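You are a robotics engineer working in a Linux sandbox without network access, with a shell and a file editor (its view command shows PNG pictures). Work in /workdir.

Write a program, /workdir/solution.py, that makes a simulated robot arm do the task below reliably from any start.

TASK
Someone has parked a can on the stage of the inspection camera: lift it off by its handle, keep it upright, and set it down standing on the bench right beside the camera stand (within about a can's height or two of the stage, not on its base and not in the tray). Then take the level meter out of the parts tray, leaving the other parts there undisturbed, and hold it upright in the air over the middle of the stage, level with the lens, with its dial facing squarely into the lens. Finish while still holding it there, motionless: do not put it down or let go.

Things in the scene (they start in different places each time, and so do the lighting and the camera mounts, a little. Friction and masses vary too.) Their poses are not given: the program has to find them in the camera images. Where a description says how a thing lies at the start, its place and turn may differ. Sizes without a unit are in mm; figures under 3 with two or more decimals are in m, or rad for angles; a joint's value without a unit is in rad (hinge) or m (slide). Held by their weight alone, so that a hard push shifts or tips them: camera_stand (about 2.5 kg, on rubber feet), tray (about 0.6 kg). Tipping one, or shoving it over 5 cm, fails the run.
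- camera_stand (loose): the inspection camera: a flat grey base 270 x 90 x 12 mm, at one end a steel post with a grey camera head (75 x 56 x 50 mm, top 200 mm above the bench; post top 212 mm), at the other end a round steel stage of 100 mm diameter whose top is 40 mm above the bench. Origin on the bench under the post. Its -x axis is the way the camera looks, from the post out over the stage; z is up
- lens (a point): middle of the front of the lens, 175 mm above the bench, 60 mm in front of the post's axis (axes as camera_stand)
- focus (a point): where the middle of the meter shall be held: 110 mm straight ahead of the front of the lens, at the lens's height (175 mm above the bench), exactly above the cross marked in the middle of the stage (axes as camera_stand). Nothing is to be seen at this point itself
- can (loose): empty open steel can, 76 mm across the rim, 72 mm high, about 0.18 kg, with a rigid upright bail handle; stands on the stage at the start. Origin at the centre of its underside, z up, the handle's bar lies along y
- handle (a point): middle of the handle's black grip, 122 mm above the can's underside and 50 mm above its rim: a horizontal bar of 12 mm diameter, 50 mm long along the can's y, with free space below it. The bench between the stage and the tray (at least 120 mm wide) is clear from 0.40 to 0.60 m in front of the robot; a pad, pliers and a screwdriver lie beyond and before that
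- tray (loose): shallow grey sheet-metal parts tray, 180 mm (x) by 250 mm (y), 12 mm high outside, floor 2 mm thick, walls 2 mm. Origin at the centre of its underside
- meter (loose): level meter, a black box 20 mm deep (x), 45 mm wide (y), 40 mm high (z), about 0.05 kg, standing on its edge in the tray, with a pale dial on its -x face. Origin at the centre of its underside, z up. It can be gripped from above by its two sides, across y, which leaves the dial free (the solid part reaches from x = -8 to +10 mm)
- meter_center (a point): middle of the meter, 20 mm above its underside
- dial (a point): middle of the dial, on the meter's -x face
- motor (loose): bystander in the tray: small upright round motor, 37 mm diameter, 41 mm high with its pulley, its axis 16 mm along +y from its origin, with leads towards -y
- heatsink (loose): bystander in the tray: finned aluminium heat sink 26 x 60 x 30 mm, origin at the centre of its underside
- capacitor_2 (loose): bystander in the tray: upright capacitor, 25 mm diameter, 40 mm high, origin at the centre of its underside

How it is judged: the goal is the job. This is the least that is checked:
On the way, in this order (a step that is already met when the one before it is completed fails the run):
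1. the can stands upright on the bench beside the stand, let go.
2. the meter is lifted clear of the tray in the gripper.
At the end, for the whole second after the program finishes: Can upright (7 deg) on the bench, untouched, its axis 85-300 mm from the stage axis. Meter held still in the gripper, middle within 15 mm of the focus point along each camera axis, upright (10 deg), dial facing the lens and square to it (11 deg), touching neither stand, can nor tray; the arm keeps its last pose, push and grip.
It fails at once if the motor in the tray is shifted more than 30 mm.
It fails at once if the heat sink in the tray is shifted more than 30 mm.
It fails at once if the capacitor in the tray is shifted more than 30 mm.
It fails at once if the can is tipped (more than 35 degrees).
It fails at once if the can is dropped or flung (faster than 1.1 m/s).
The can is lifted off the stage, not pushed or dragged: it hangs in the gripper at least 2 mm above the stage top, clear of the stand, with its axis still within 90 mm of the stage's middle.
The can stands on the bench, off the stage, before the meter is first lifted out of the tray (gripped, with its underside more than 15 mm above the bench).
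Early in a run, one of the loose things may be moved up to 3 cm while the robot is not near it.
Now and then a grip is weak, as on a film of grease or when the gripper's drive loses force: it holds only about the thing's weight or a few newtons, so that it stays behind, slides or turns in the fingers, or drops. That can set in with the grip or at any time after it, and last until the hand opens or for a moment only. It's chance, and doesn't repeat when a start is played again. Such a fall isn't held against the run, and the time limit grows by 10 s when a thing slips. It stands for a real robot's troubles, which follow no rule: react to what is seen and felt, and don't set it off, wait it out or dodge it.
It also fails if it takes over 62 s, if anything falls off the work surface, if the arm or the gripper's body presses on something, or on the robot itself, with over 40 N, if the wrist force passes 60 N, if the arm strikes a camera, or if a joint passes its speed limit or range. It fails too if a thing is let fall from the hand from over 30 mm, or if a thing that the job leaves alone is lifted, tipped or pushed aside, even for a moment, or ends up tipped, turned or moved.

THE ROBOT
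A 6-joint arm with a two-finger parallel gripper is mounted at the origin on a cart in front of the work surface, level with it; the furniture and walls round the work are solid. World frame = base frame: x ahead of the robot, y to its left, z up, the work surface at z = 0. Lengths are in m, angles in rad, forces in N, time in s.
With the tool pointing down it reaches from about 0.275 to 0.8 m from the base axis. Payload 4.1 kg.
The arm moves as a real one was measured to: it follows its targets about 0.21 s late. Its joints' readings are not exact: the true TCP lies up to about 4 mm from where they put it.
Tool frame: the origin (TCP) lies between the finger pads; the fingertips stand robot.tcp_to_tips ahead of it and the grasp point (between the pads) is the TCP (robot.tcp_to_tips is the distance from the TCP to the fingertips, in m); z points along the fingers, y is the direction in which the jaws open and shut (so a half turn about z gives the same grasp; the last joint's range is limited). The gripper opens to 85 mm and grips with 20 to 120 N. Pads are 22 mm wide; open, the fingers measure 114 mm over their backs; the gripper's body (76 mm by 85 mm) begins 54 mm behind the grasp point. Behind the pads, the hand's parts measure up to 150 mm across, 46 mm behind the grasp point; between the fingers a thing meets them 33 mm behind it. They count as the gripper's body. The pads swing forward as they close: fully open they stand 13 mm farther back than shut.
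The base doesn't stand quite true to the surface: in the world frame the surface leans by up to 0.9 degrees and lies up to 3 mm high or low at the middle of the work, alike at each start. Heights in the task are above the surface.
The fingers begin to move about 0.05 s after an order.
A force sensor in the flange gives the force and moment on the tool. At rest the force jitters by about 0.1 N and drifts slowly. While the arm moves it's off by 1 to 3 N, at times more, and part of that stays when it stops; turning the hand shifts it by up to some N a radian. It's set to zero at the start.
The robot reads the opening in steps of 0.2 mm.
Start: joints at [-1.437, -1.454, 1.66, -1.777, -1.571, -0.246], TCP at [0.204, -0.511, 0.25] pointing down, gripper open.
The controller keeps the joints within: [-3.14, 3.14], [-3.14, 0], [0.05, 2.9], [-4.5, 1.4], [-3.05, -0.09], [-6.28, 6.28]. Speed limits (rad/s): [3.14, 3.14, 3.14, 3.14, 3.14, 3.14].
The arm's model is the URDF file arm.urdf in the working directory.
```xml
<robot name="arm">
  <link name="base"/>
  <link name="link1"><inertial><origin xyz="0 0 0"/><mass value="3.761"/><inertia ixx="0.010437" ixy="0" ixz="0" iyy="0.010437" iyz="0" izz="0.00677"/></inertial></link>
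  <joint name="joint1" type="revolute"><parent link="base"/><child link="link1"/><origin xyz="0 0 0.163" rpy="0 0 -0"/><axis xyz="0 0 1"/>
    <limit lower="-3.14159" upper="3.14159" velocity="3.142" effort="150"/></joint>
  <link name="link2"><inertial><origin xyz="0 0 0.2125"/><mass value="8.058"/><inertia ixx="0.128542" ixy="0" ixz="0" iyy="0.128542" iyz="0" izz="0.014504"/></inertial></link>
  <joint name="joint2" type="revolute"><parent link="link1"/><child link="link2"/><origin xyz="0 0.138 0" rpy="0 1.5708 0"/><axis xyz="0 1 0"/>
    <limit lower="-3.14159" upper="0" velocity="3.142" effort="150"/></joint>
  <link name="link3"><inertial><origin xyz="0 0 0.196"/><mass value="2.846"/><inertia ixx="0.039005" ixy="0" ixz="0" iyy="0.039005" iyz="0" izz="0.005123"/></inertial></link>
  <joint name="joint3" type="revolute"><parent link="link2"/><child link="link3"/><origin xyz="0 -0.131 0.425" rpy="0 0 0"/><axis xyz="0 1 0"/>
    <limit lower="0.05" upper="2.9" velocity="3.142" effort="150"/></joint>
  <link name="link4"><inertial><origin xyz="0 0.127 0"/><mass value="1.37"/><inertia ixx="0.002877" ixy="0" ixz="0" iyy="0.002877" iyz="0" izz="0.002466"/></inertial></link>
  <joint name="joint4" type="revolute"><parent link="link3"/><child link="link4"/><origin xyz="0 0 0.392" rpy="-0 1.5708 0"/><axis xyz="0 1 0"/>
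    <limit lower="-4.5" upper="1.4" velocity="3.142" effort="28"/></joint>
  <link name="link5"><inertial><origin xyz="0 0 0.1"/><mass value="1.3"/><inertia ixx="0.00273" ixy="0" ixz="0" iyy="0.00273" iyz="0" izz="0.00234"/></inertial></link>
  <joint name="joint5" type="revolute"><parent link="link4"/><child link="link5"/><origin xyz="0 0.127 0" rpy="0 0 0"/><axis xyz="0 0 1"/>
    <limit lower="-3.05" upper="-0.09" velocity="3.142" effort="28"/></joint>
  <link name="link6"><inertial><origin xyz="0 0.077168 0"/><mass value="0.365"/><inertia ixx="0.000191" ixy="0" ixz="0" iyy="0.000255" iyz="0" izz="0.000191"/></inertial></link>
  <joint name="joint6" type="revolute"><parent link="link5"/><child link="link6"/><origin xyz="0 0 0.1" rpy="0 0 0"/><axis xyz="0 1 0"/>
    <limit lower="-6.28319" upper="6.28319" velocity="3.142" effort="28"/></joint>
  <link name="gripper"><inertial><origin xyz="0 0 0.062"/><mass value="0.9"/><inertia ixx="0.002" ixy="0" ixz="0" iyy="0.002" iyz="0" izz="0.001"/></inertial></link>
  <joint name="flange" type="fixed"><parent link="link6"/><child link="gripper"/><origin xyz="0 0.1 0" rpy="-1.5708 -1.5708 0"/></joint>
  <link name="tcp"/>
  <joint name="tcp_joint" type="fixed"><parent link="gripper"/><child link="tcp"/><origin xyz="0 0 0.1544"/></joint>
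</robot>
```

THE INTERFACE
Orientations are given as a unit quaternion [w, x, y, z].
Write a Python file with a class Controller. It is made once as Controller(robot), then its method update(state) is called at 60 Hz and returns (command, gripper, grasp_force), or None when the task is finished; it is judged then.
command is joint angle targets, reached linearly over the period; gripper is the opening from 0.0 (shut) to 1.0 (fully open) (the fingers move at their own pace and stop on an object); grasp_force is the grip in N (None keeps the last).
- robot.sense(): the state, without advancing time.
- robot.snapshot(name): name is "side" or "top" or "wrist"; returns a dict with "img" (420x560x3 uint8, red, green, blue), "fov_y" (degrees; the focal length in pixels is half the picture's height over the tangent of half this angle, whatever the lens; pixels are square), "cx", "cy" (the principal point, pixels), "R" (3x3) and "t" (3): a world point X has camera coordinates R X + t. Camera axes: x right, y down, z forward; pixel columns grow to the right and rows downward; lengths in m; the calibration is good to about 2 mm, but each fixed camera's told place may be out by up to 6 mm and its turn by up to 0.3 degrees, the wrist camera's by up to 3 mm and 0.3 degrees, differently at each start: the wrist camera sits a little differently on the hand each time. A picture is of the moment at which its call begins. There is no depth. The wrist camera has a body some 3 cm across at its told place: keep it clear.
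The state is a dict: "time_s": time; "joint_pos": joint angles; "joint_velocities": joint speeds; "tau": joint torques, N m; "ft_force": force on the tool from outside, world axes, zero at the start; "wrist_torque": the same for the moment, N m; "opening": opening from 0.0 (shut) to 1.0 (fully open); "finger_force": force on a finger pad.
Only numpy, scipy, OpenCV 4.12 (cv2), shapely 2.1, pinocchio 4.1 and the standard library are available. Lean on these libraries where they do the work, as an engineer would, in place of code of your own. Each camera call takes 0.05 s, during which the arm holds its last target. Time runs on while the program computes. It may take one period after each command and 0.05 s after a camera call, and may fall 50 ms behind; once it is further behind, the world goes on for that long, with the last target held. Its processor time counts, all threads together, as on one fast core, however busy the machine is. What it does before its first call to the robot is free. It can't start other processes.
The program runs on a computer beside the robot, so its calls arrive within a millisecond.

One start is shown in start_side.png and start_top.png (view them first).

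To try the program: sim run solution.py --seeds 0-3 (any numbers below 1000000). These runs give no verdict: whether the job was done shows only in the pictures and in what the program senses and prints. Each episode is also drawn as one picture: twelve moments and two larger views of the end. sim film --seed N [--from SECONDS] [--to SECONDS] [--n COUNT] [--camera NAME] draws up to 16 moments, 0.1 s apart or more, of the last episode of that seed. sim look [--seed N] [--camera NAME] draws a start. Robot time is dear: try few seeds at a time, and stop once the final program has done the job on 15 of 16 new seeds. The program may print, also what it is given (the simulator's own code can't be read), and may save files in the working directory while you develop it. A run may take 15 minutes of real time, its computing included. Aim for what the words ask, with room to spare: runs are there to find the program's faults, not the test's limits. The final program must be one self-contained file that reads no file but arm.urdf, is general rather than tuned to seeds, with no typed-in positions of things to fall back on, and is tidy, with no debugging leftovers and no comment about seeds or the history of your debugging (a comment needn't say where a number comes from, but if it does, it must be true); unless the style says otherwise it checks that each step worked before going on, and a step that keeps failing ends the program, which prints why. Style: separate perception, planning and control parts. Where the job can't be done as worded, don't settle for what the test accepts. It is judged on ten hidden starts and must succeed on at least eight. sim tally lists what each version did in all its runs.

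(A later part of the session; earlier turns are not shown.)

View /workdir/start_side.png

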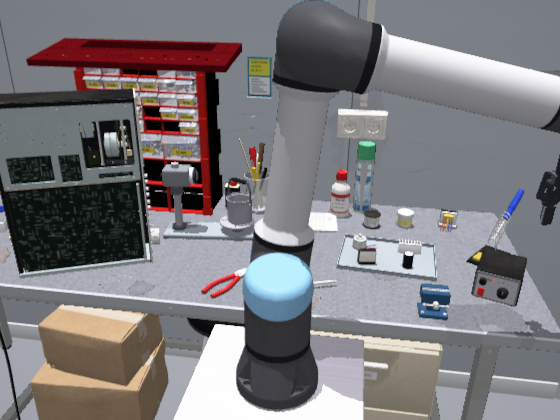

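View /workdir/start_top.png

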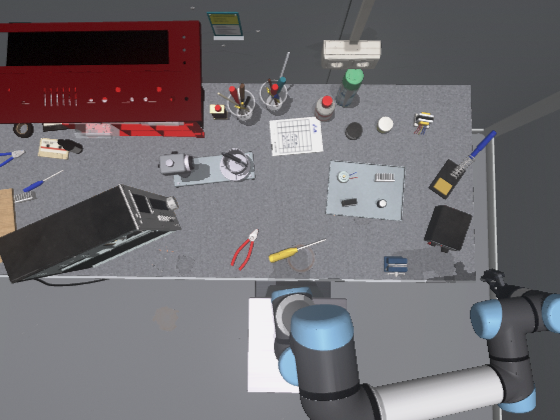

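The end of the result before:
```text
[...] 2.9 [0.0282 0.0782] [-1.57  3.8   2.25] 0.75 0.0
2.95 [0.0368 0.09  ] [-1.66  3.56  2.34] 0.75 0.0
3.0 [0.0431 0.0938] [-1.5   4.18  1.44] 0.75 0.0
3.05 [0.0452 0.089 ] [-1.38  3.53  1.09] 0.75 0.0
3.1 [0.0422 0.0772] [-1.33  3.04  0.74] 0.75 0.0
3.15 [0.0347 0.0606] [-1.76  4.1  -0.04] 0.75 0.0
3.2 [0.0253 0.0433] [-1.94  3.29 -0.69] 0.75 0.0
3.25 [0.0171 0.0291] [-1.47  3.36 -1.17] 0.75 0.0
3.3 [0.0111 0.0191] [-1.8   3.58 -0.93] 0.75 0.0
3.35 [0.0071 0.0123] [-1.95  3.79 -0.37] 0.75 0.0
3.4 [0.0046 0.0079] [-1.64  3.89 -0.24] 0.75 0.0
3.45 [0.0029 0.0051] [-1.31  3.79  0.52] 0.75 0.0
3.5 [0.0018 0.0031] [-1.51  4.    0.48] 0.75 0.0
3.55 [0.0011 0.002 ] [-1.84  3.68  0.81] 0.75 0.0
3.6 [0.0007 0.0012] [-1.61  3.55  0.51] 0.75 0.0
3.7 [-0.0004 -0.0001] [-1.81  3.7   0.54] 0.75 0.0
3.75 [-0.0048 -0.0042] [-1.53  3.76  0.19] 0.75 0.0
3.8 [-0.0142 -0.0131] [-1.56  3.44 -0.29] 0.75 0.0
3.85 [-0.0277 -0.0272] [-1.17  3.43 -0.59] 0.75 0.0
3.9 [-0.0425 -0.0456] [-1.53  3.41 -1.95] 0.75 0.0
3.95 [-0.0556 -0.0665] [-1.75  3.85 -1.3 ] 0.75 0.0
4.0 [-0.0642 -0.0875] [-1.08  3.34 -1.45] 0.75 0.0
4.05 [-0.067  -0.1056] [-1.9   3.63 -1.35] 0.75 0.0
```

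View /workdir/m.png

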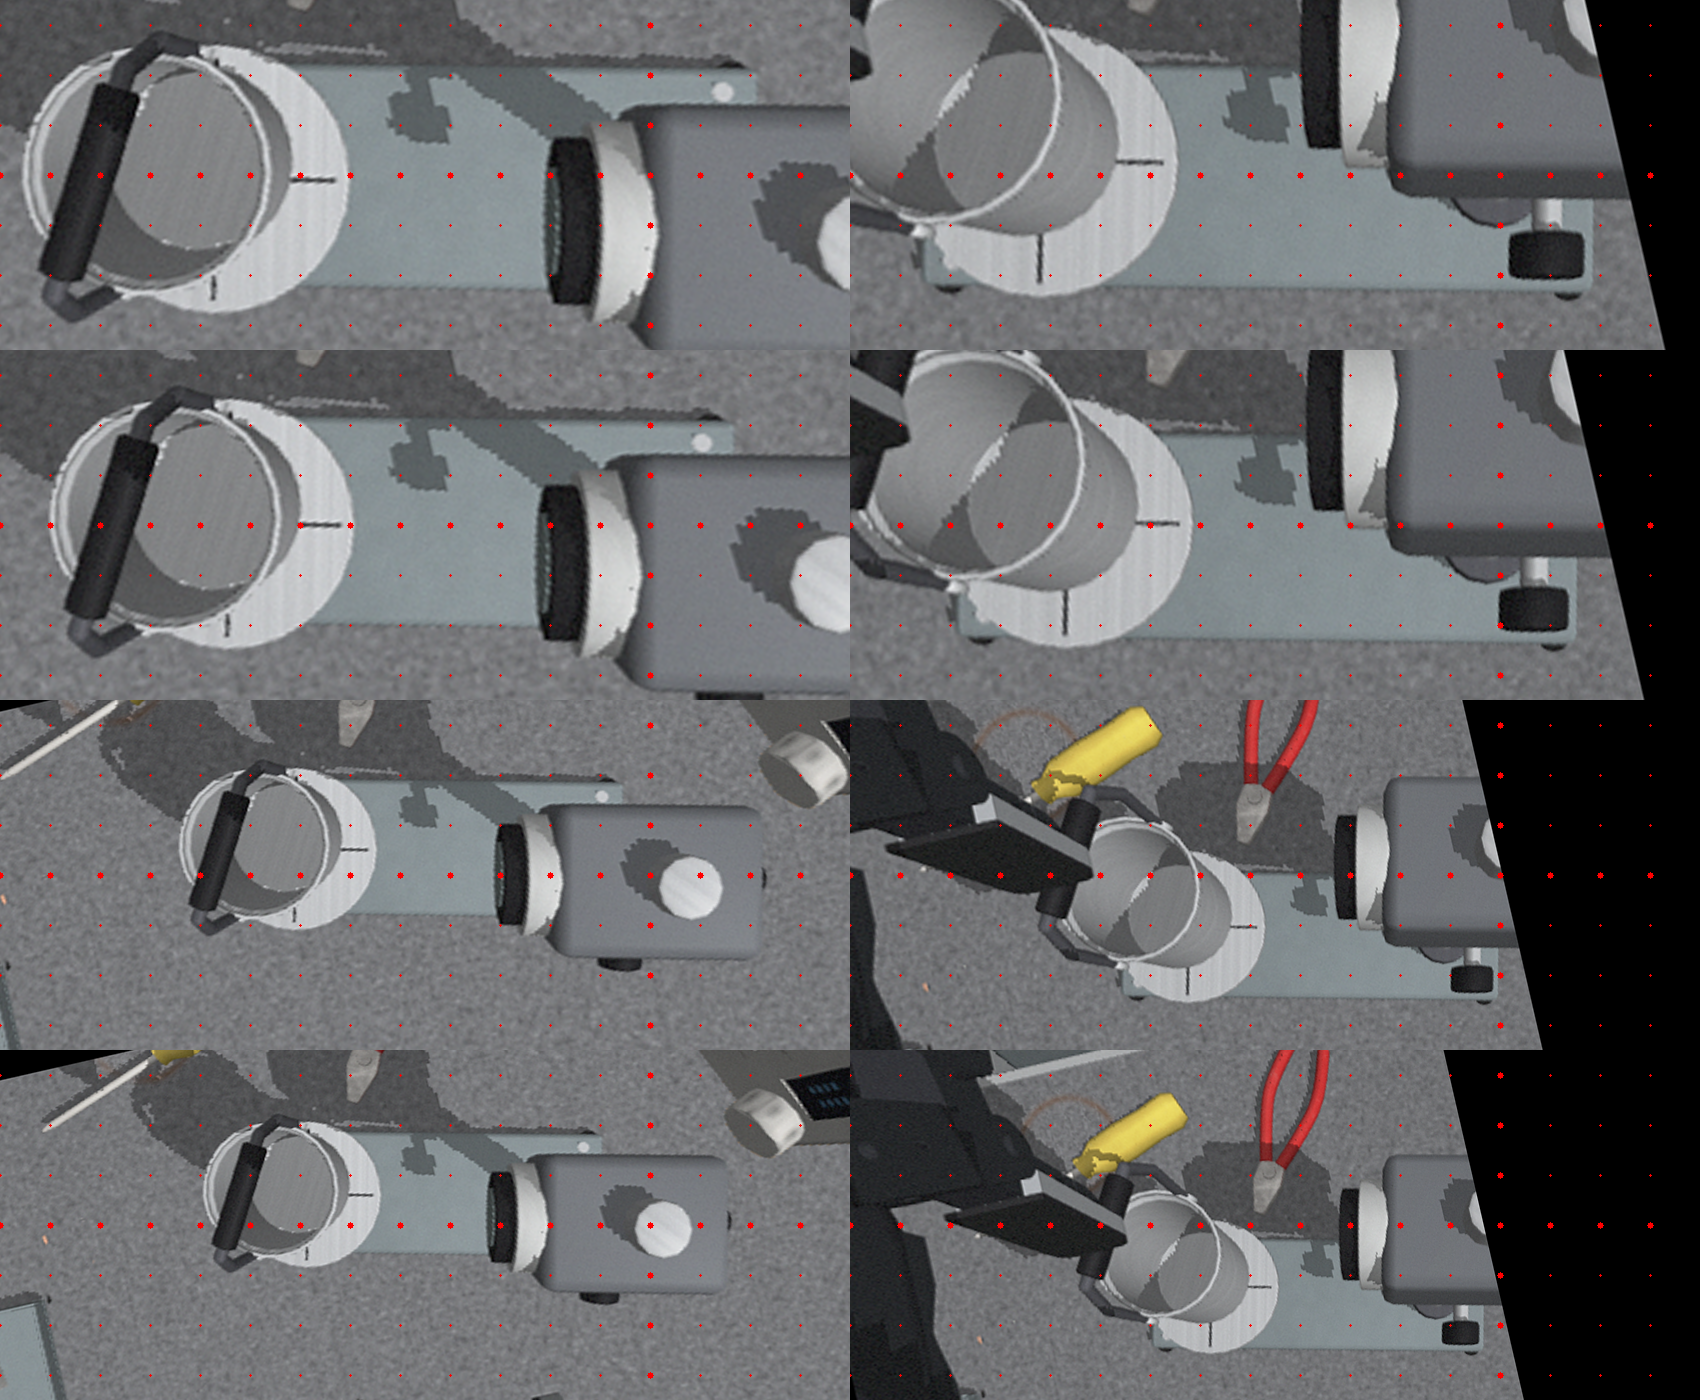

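```bash
cd /workdir; cat > dev/p1.py <<'E'
"""Clear the inspection stage of its can, then present the level meter to the lens.

Perception fits edge models of the known shapes to camera pictures, planning turns the
found poses into tool poses, and control moves the arm and checks each step.
Poses are pinocchio SE3 objects in the world frame; units are m, rad, N and s.
"""
from collections import deque
from typing import NamedTuple

import cv2
import numpy as np
import pinocchio as pin
from scipy.ndimage import map_coordinates
from scipy.spatial.transform import Rotation
from shapely import MultiPoint, Point

cv2.setNumThreads(1)

# Sizes of the things, each in its own frame.
BASE_X, BASE_HALF_WIDTH, BASE_TOP = (-0.230, 0.040), 0.045, 0.012
HEAD_X, HEAD_HALF_WIDTH, HEAD_TOP = (-0.043, 0.032), 0.028, 0.200
POST_RADIUS, POST_TOP = 0.0105, 0.212
LENS_X, LENS_RADIUS = (-0.060, -0.049), 0.018
STAGE_X, STAGE_RADIUS, STAGE_TOP = -0.170, 0.050, 0.040
FOCUS = np.array([STAGE_X, 0.0, 0.175])
CAN_RADIUS, CAN_HEIGHT = 0.038, 0.072
HANDLE_HEIGHT, HANDLE_RADIUS, HANDLE_HALF_LENGTH = 0.122, 0.006, 0.025
TRAY_HALF, TRAY_RIM, TRAY_FLOOR = (0.090, 0.125), 0.012, 0.002
METER_HALF = np.array([0.010, 0.0225, 0.020])

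UP = np.array([0.0, 0.0, 1.0])


class StepFailed(Exception):
    """A step of the job could not be done; the message says why."""


def rot_z(angle):
    return pin.utils.rotate("z", float(angle))


def flat_pose(x, y, z, yaw):
    return pin.SE3(rot_z(yaw), np.array([x, y, z], float))


def apply(pose, points):
    return np.asarray(points, float) @ pose.rotation.T + pose.translation


def yaw_of(pose):
    return np.arctan2(pose.rotation[1, 0], pose.rotation[0, 0])


def tilt_of(pose):
    return np.arccos(np.clip(pose.rotation[2, 2], -1, 1))


def wrap(angle):
    return (angle + np.pi) % (2 * np.pi) - np.pi


def unit(vector):
    return vector / np.linalg.norm(vector, axis=-1, keepdims=True)


# ======================================================================================
# Perception
# ======================================================================================

class View:
    """One calibrated picture."""

    def __init__(self, shot):
        self.gray = cv2.cvtColor(shot["img"], cv2.COLOR_RGB2GRAY).astype(np.float32)
        self.focal = self.gray.shape[0] / 2 / np.tan(np.radians(shot["fov_y"]) / 2)
        intrinsics = np.array([[self.focal, 0, shot["cx"]], [0, self.focal, shot["cy"]], [0, 0, 1]])
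        self.matrix = intrinsics @ np.c_[shot["R"], shot["t"]]
        self.eye = -np.asarray(shot["R"]).T @ shot["t"]
        # On a log scale an edge is as strong in shadow as in light.
        self.level = np.log(cv2.GaussianBlur(self.gray, (0, 0), 0.6) + 25)
        self.usable = np.zeros(self.gray.shape, np.uint8)
        self.usable[3:-3, 3:-3] = 1

    def project(self, points):
        scaled = points @ self.matrix[:, :3].T + self.matrix[:, 3]
        return scaled[..., :2] / np.maximum(scaled[..., 2:], 1e-3)

    def hide(self, corners):
        """Leave out what lies behind the convex body with these corners."""
        hull = cv2.convexHull(np.clip(self.project(corners), -5000, 5000).astype(np.int32))
        cv2.fillConvexPoly(self.usable, hull, 0)

    @staticmethod
    def sample(image, pixels, order=1):
        return map_coordinates(image, [pixels[..., 1], pixels[..., 0]], order=order, mode="nearest")

    def rectify(self, image, corner, height, cell, size):
        """The image as it would lie on a level plane: columns along x, rows along y."""
        plane = np.array([[cell, 0, corner[0]], [0, cell, corner[1]], [0, 0, height], [0, 0, 1]])
        return cv2.warpPerspective(image, self.matrix @ plane, tuple(size),
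                                   flags=cv2.WARP_INVERSE_MAP | cv2.INTER_LINEAR,
                                   borderMode=cv2.BORDER_REPLICATE)


# An edge model is a function of the camera's place in the thing's frame. It returns one row per
# edge sample: point (3), tangent (3), and how the side to the left of the tangent looks.
BRIGHT, EITHER, DARK = 1, 0, -1


def segment(start, end, count, shade):
    start, end = np.array(start, float), np.array(end, float)
    share = (np.arange(count)[:, None] + 0.5) / count
    return np.c_[start + share * (end - start), np.tile(unit(end - start), (count, 1)),
                 np.full(count, shade)]


def outline(corners, spacing, shade):
    corners = np.array(corners, float)
    return np.vstack([segment(a, b, max(2, round(np.linalg.norm(b - a) / spacing)), shade)
                      for a, b in zip(corners, np.roll(corners, -1, axis=0))])


def rectangle(x_range, half_width, height):
    (x0, x1), y = x_range, half_width
    return np.array([[x0, -y, height], [x1, -y, height], [x1, y, height], [x0, y, height]])


def circle(x, height, radius, count, shade):
    angle = np.arange(count) * 2 * np.pi / count
    cos, sin, zero = np.cos(angle), np.sin(angle), np.zeros(count)
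    return np.c_[x + radius * cos, radius * sin, zero + height, -sin, cos, zero, zero + shade]


def rod_sides(start, end, radius, eye, count, shade):
    """The two straight contours of a cylinder."""
    start, end = np.array(start, float), np.array(end, float)
    side = radius * unit(np.cross(end - start, eye - start))
    return np.vstack([segment(start + side, end + side, count, shade),
                      segment(end - side, start - side, count, shade)])


def stand_edges(eye):
    stage = circle(STAGE_X, STAGE_TOP, STAGE_RADIUS, 48, BRIGHT)
    base = outline(rectangle(BASE_X, BASE_HALF_WIDTH, BASE_TOP), 0.012, EITHER)
    head = outline(rectangle(HEAD_X, HEAD_HALF_WIDTH, HEAD_TOP - 0.004), 0.010, EITHER)
    post = circle(0, POST_TOP, POST_RADIUS, 16, BRIGHT)
    lens = outline(rectangle(LENS_X, LENS_RADIUS, FOCUS[2] + 0.006), 0.008, DARK)
    return np.vstack([stage, base, head, post, lens])


def tray_edges(eye):
    return outline(rectangle((-TRAY_HALF[0], TRAY_HALF[0]), TRAY_HALF[1], TRAY_RIM), 0.010, EITHER)


def can_edges(eye):
    ends = [[0, y, HANDLE_HEIGHT] for y in (-HANDLE_HALF_LENGTH, HANDLE_HALF_LENGTH)]
    return np.vstack([circle(0, CAN_HEIGHT, CAN_RADIUS, 40, BRIGHT),
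                      circle(0, CAN_HEIGHT, CAN_RADIUS - 0.003, 40, DARK),
                      rod_sides(*ends, HANDLE_RADIUS, eye, 20, DARK)])


def search(view, model, centre, reach, height, yaws, cell):
    """Try a level model at every grid place and yaw; return the best pose and its score (0 to 1)."""
    bins = 24
    edges = model(10 * UP)
    margin = int(np.linalg.norm(edges[:, :2], axis=1).max() / cell) + 2
    half = np.ceil(np.broadcast_to(reach, 2) / cell).astype(int)
    columns, rows = 2 * half + 1
    corner = np.asarray(centre[:2]) - (half + margin) * cell
    size = 2 * (half + margin) + 1
    levels, level_of = np.unique(edges[:, 2].round(3), return_inverse=True)

    fields = []
    for level in levels:
        plane = view.rectify(view.level, corner, height + level, cell, size)
        plane = cv2.GaussianBlur(plane, (0, 0), 0.6)
        gx, gy = (cv2.Sobel(plane, cv2.CV_32F, *order, scale=1 / 8) for order in ((1, 0), (0, 1)))
        norm = np.hypot(gx, gy) + 1e-6
        seen = view.rectify(view.usable, corner, height + level, cell, size)
        fields.append((gx / norm, gy / norm, seen * norm / (norm + 0.05)))

    responses = {}

    def response(level, direction, signed):
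        key = level, direction if signed else direction % (bins // 2), signed
        if key not in responses:
            ux, uy, strength = fields[level]
            angle = 2 * np.pi * direction / bins
            along = ux * float(np.cos(angle)) + uy * float(np.sin(angle))
            along = np.maximum(along, 0) if signed else along
            responses[key] = np.square(np.square(along)) * strength
        return responses[key]

    best_score, best_pose = -1.0, None
    for yaw in yaws:
        offsets = np.rint(edges[:, :3] @ rot_z(yaw).T / cell).astype(int)[:, :2] + margin
        rising = np.arctan2(edges[:, 4], edges[:, 3]) + yaw + np.where(edges[:, 6] < 0, -0.5, 0.5) * np.pi
        directions = np.rint(rising * bins / (2 * np.pi)).astype(int) % bins
        total = np.zeros((rows, columns), np.float32)
        for (x, y), level, direction, signed in zip(offsets.tolist(), level_of.tolist(),
                                                    directions.tolist(), (edges[:, 6] != 0).tolist()):
            total += response(level, direction, signed)[y:y + rows, x:x + columns]
        _, score, _, place = cv2.minMaxLoc(total)
        if score > best_score:
            best_score, best_pose = score, flat_pose(*(centre[:2] + (place - half) * cell), height, yaw)
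    return best_pose, best_score / len(edges)


def nearest_edges(view, edges, pose, radius):
    """For each visible sample: its point, picture normal, pixels to the edge found, and its weight."""
    points = apply(pose, edges[:, :3])
    pixels = view.project(points)
    tangents = unit(view.project(points + 1e-4 * edges[:, 3:6] @ pose.rotation.T) - pixels)
    seen = view.sample(view.usable, pixels, order=0) > 0
    points, pixels, shades = points[seen], pixels[seen], edges[seen, 6:]
    normals = np.c_[tangents[seen, 1], -tangents[seen, 0]]
    steps = np.arange(-radius - 1, radius + 1.01, 0.5)
    profile = view.sample(view.level, pixels[:, None] + steps[:, None] * normals[:, None])
    slope = profile[:, 2:] - profile[:, :-2]
    slope = np.where(shades == EITHER, np.abs(slope), slope * shades)
    inner, places = slope[:, 1:-1], steps[2:-2]
    peaks = np.where((inner >= slope[:, :-2]) & (inner >= slope[:, 2:]), np.maximum(inner, 0), 0)
    pick = np.argmax(np.sqrt(peaks) * np.exp(-0.5 * (places / radius) ** 2), axis=1)
    index = np.arange(len(pick))
    before, at, after = (slope[index, pick + k] for k in range(3))
    shift = np.clip(0.5 * (after - before) / np.maximum(2 * at - before - after, 1e-6), -1, 1)
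    weight = np.clip((peaks[index, pick] - 0.02) / 0.06, 0, 1)
    return points, normals, places[pick] + 0.5 * shift, weight


def refine(views, model, start, slack, radii=(5, 4, 3, 2, 2, 2)):
    """Pull a pose onto the edges of the views; return it and the share of edges that agree.

    slack is the prior's standard deviation for shifts along and turns about the thing's own axes.
    """
    pose = start.copy()
    prior = np.diag(1 / np.square(slack))
    for radius in radii:
        hessian, gradient = prior.copy(), -prior @ pin.log6(start.actInv(pose)).vector
        agreeing = total = 0
        for view in views:
            edges = model(pose.actInv(view.eye))
            points, normals, misses, weights = nearest_edges(view, edges, pose, radius)
            arms = points - pose.translation
            motions = [axis for axis in pose.rotation.T] + [np.cross(axis, arms) for axis in pose.rotation.T]
            pixels = view.project(points)
            jacobian = np.stack([((view.project(points + 1e-5 * motion) - pixels) * normals).sum(1) / 1e-5
                                 for motion in motions], axis=1)
            agreeing += (weights * (np.abs(misses) < 1.3)).sum()
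            total += max(len(points), len(edges) / 2)
            weights = weights / (1 + (misses / (0.4 * radius)) ** 2)
            hessian += jacobian.T @ (jacobian * weights[:, None])
            gradient += jacobian.T @ (weights * misses)
        pose = pose * pin.exp6(np.linalg.solve(hessian, gradient))
    return pose, agreeing / total
E
cat > dev/t1.py <<'E'
import sys,pickle,time; sys.path.insert(0,'dev')
from p1 import *
def draw(img,view,model,pose,S,col=(0,0,255)):
    e=model(pose.actInv(view.eye))
    for p in view.project(apply(pose,e[:,:3])): cv2.circle(img,tuple(np.rint((p+.5)*S-.5).astype(int).tolist()),1,col,-1)
def meter_top(eye): return outline(rectangle((-.01,.01),.0225,.04),.004,DARK)
if __name__=='__main__':
  L,tr=pickle.load(open('data/c_278284.pkl','rb'))
  out=[]
  for i in range(5,17):
    c=dict(L[0]); c['img']=cv2.imread(f'pics/look_{i}.png')[...,::-1].copy()
    v=View(c); t=time.process_time()
    st,s1=search(v,stand_edges,np.array([.52,0]),(.24,.48),0,np.radians(np.arange(0,360,3)),.0035)
    ty,s2=search(v,tray_edges,np.array([.52,0]),(.24,.48),0,np.radians(np.arange(-90,90,2)),.0035)
    cn,s3=search(v,can_edges,st.act(np.array([STAGE_X,0,0])),.03,.04,np.radians(np.arange(0,180,6)),.002)
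    me,s4=search(v,meter_top,ty.translation,(.07,.1),.002,np.radians(np.arange(-90,90,6)),.002)
    print(i,np.round([s1,s2,s3,s4],2),time.process_time()-t)
    im=cv2.resize(c['img'][...,::-1],None,fx=2,fy=2,interpolation=cv2.INTER_CUBIC)
    draw(im,v,stand_edges,st,2);draw(im,v,tray_edges,ty,2);draw(im,v,can_edges,cn,2,(0,255,0));draw(im,v,meter_top,me,2,(0,255,0))
    out.append(im[180:540,240:880])
  cv2.imwrite('m.png',np.vstack([np.hstack(out[i:i+3]) for i in range(0,12,3)]))
E
python3 dev/t1.py
```

View /workdir/m.png

```text
5 [0.39 0.38 0.43 0.67] 0.3989974540000001
6 [0.35 0.41 0.41 0.64] 0.3659863700000001
7 [0.37 0.36 0.42 0.35] 0.354164197
8 [0.35 0.42 0.41 0.71] 0.31355274
9 [0.37 0.46 0.4  0.69] 0.3216975129999997
10 [0.38 0.39 0.41 0.4 ] 0.33474847899999993
11 [0.36 0.36 0.37 0.59] 0.35169149499999985
12 [0.39 0.4  0.38 0.62] 0.33792161
13 [0.34 0.42 0.39 0.42] 0.33355025900000035
14 [0.37 0.43 0.42 0.62] 0.3530140949999998
15 [0.35 0.35 0.39 0.25] 0.3303564469999998
16 [0.5  0.56 0.46 0.57] 0.3065782179999994
```

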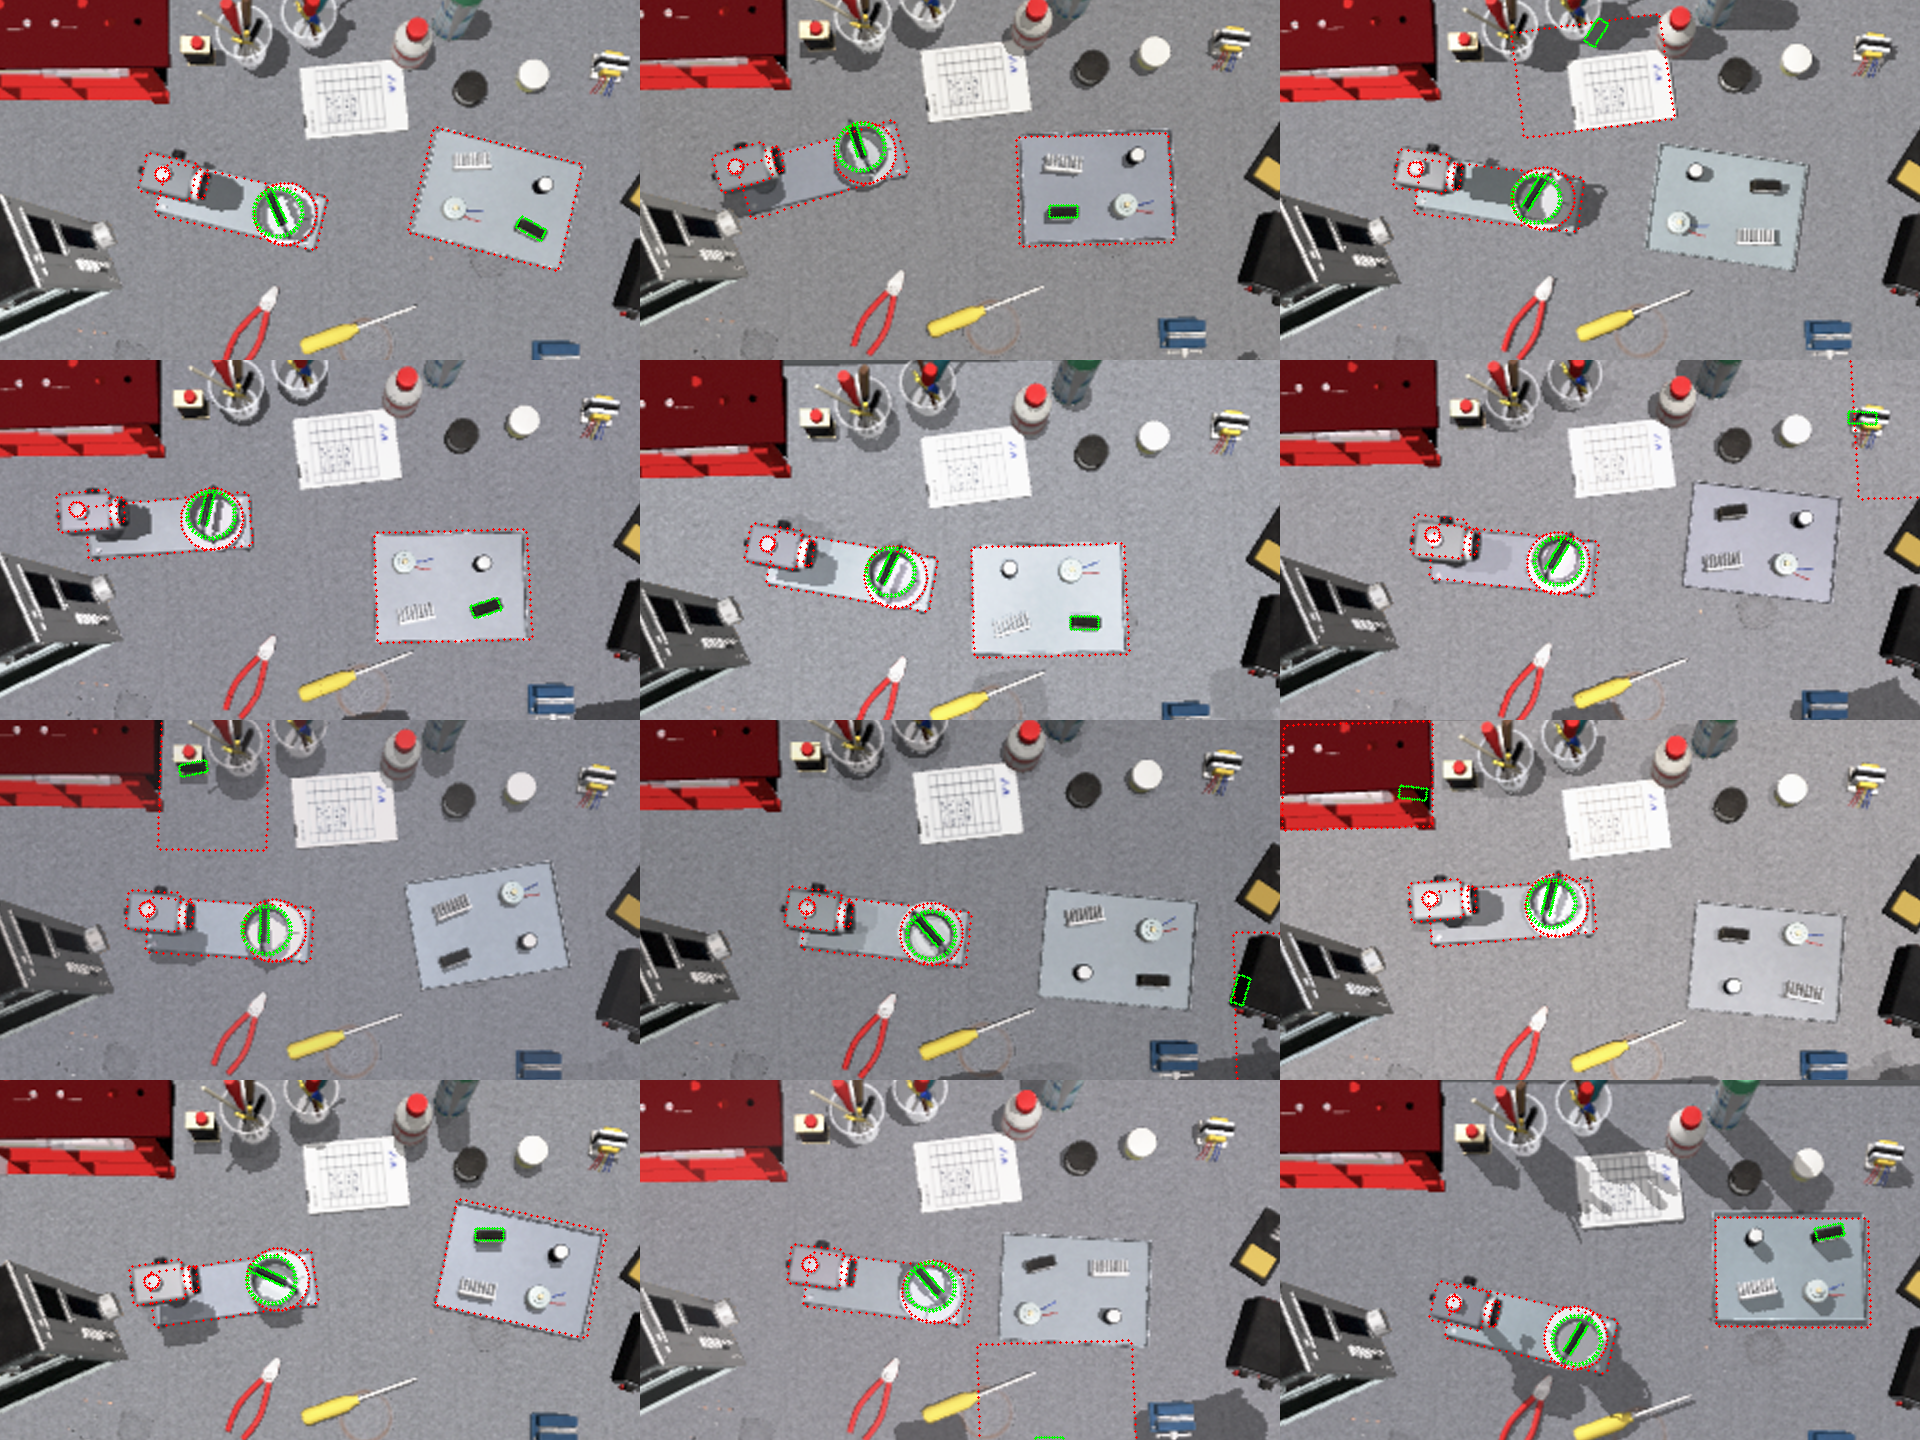

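```bash
cd /workdir; time (for s in $(seq 12 47); do sim look --seed $s --camera top >/dev/null; done); ls pics | grep look | wc -l
python3 - <<'E'
s=open('dev/p1.py').read()
s=s.replace('''# An edge model is a function of the camera's place in the thing's frame. It returns one row per
# edge sample: point (3), tangent (3), and how the side to the left of the tangent looks.''','''# An edge model is a function of the camera's place in the thing's frame. It returns a list of parts,
# each with one row per sample: point (3), tangent (3), and how the side left of the tangent looks.''')
s=s.replace("return np.vstack([stage, base, head, post, lens])","return [stage, base, head, np.vstack([post, lens])]")
s=s.replace('''    return outline(rectangle((-TRAY_HALF[0], TRAY_HALF[0]), TRAY_HALF[1], TRAY_RIM), 0.010, EITHER)
''','''    outer = rectangle((-TRAY_HALF[0], TRAY_HALF[0]), TRAY_HALF[1], TRAY_RIM)
    inner = outer - 0.004 * np.sign(outer)
    return [np.vstack([segment(outer[k - 1], outer[k], 20, EITHER), segment(inner[k - 1], inner[k], 20, BRIGHT)])
            for k in range(4)]
''')
s=s.replace('''np.vstack([circle(0, CAN_HEIGHT, CAN_RADIUS, 40, BRIGHT),
                      circle(0, CAN_HEIGHT, CAN_RADIUS - 0.003, 40, DARK),
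                      rod_sides(*ends, HANDLE_RADIUS, eye, 20, DARK)])''','''[circle(0, CAN_HEIGHT, CAN_RADIUS, 40, BRIGHT), circle(0, CAN_HEIGHT, CAN_RADIUS - 0.003, 40, DARK),
            rod_sides(*ends, HANDLE_RADIUS, eye, 20, DARK)]''')
s=s.replace("    edges = model(10 * UP)\n","    parts = model(10 * UP)\n    edges = np.vstack(parts)\n    part_of = np.repeat(np.arange(len(parts)), [len(part) for part in parts])\n")
s=s.replace('''        total = np.zeros((rows, columns), np.float32)
        for (x, y), level, direction, signed in zip(offsets.tolist(), level_of.tolist(),
                                                    directions.tolist(), (edges[:, 6] != 0).tolist()):
            total += response(level, direction, signed)[y:y + rows, x:x + columns]
        _, score, _, place = cv2.minMaxLoc(total)
''','''        totals = np.zeros((len(parts), rows, columns), np.float32)
        for (x, y), part, *key in zip(offsets.tolist(), part_of.tolist(), level_of.tolist(),
                                      directions.tolist(), (edges[:, 6] != EITHER).tolist()):
            totals[part] += response(*key)[y:y + rows, x:x + columns]
        # The geometric mean asks for support from every part.
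        shares = totals / np.bincount(part_of).astype(np.float32)[:, None, None]
        _, score, _, place = cv2.minMaxLoc(np.prod(shares + 0.01, axis=0))
''')
s=s.replace("best_score / len(edges)","best_score ** (1 / len(parts))").replace("edges = model(pose.actInv(view.eye))","edges = np.vstack(model(pose.actInv(view.eye)))").replace("norm + 0.05","norm + 0.02")
open('dev/p1.py','w').write(s)
E
cat > dev/t1.py <<'E'
import sys,pickle,time; sys.path.insert(0,'dev')
from p1 import *
def meter_top(eye): return [outline(rectangle((-.01,.01),.0225,.04),.004,DARK)]
L,tr=pickle.load(open('data/c_278284.pkl','rb'))
for i in list(range(5,17))+list(range(18,54)):
    c=dict(L[0]); c['img']=cv2.imread(f'pics/look_{i}.png')[...,::-1].copy()
    v=View(c); t=time.process_time(); r=[]
    for m,ys in ((stand_edges,np.arange(0,360,3)),(tray_edges,np.arange(-90,90,2))):
        v=View(c)
        p,s1=search(v,m,np.array([.52,0]),(.2,.45),0,np.radians(ys),.0035)
        v.hide(apply(p,np.vstack(m(10*UP))[:,:3]*[1.03,1.1,1]))
        _,s2=search(v,m,np.array([.52,0]),(.2,.45),0,np.radians(ys),.0035)
        r+=[*p.translation[:2],np.degrees(yaw_of(p)),s1,s2]
    print(i,' '.join('%7.2f'%x for x in r))
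E
python3 dev/t1.py
```

```text
53
5    0.53    0.28   78.00    0.52    0.35    0.53   -0.23  -14.00    0.63    0.34
6    0.54    0.37  108.00    0.48    0.34    0.54   -0.17    2.00    0.53    0.32
7    0.54    0.32   84.00    0.50    0.35    0.51   -0.15   -8.00    0.45    0.34
8    0.57    0.40   96.00    0.46    0.35    0.48   -0.16    2.00    0.61    0.36
9    0.51    0.33   81.00    0.47    0.35    0.46   -0.09    2.00    0.69    0.34
10    0.53    0.29   84.00    0.49    0.35    0.56   -0.21   -8.00    0.42    0.32
11    0.51    0.30   87.00    0.47    0.34    0.52   -0.22   10.00    0.49    0.30
12    0.51    0.27   84.00    0.52    0.35    0.48   -0.20   -4.00    0.56    0.40
13    0.52    0.29   96.00    0.46    0.35    0.46   -0.21   -2.00    0.41    0.36
14    0.49    0.29   99.00    0.48    0.37    0.54   -0.27  -12.00    0.54    0.32
15    0.52    0.27   84.00    0.48    0.33    0.51   -0.13   -4.00    0.41    0.29
16    0.46    0.26   78.00    0.62    0.37    0.54   -0.26    2.00    0.59    0.38
18    0.49    0.23   96.00    0.53    0.35    0.51   -0.19   -4.00    0.57    0.36
19    0.52    0.25   87.00    0.57    0.34    0.56   -0.14   10.00    0.64    0.33
20    0.45    0.26  102.00    0.60    0.33    0.52   -0.22  -10.00    0.54    0.37
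21    0.51    0.28   78.00    0.52    0.33    0.51   -0.20   10.00    0.52    0.33
22    0.51    0.23   87.00    0.48    0.35    0.52   -0.15    6.00    0.46    0.32
23    0.56    0.28   90.00    0.49    0.32    0.55   -0.21    4.00    0.63    0.35
24    0.57    0.27   78.00    0.48    0.34    0.53   -0.20    8.00    0.37    0.32
25    0.49    0.28   81.00    0.55    0.33    0.51   -0.16   -2.00    0.54    0.34
26    0.46    0.24   96.00    0.53    0.35    0.50   -0.17   -6.00    0.47    0.40
27    0.53    0.37   78.00    0.48    0.34    0.51   -0.10    4.00    0.44    0.33
28    0.55    0.41   96.00    0.48    0.36    0.47   -0.16  -12.00    0.49    0.34
29    0.51    0.31   78.00    0.48    0.36    0.46   -0.08   -4.00    0.45    0.33
30    0.48    0.29   93.00    0.56    0.35    0.49   -0.26   -2.00    0.62    0.33
31    0.52    0.23   90.00    0.50    0.37    0.50   -0.23   10.00    0.42    0.36
32    0.55    0.38   96.00    0.47    0.35    0.46   -0.16   -4.00    0.48    0.33
33    0.54    0.30   87.00    0.48    0.35    0.54   -0.20  -10.00    0.47    0.33
34    0.51    0.30   78.00    0.54    0.34    0.55   -0.16   12.00    0.53    0.34
35    0.54    0.26   87.00    0.51    0.35    0.47   -0.19    4.00    0.44    0.41
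36    0.47    0.29   93.00    0.55    0.33    0.49   -0.22    4.00    0.54    0.31
37    0.54    0.22   90.00    0.49    0.35    0.54   -0.18   14.00    0.52    0.38
38    0.56    0.43   87.00    0.51    0.35    0.48   -0.17    2.00    0.53    0.36
39    0.54    0.40   84.00    0.49    0.35    0.53   -0.22  -14.00    0.59    0.39
40    0.48    0.32   99.00    0.53    0.32    0.55   -0.25    8.00    0.53    0.34
41    0.47    0.26  105.00    0.50    0.32    0.53   -0.18  -10.00    0.43    0.36
42    0.52    0.22   87.00    0.55    0.36    0.42   -0.23   -2.00    0.58    0.36
43    0.53    0.36   96.00    0.44    0.36    0.52   -0.20    6.00    0.54    0.34
44    0.46    0.23   93.00    0.48    0.34    0.52   -0.27  -12.00    0.61    0.36
45    0.54    0.24   90.00    0.55    0.34    0.48   -0.26    6.00    0.47    0.39
46    0.50    0.28   78.00    0.49    0.35    0.44   -0.26  -12.00    0.52    0.37
47    0.50    0.32   99.00    0.52    0.34    0.49   -0.10   12.00    0.50    0.34
48    0.51    0.34   93.00    0.54    0.35    0.50   -0.22   10.00    0.53    0.35
49    0.52    0.33  105.00    0.46    0.37    0.49   -0.21   14.00    0.51    0.38
50    0.48    0.27  108.00    0.58    0.35    0.52   -0.25   -2.00    0.55    0.37
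51    0.56    0.36  102.00    0.52    0.36    0.48   -0.22   10.00    0.47    0.40
52    0.56    0.23   96.00    0.54    0.33    0.53   -0.27    2.00    0.58    0.44
53    0.53    0.26   81.00    0.55    0.35    0.53   -0.19   12.00    0.58    0.35

real	1m23.356s
user	0m0.912s
sys	0m0.288s
```

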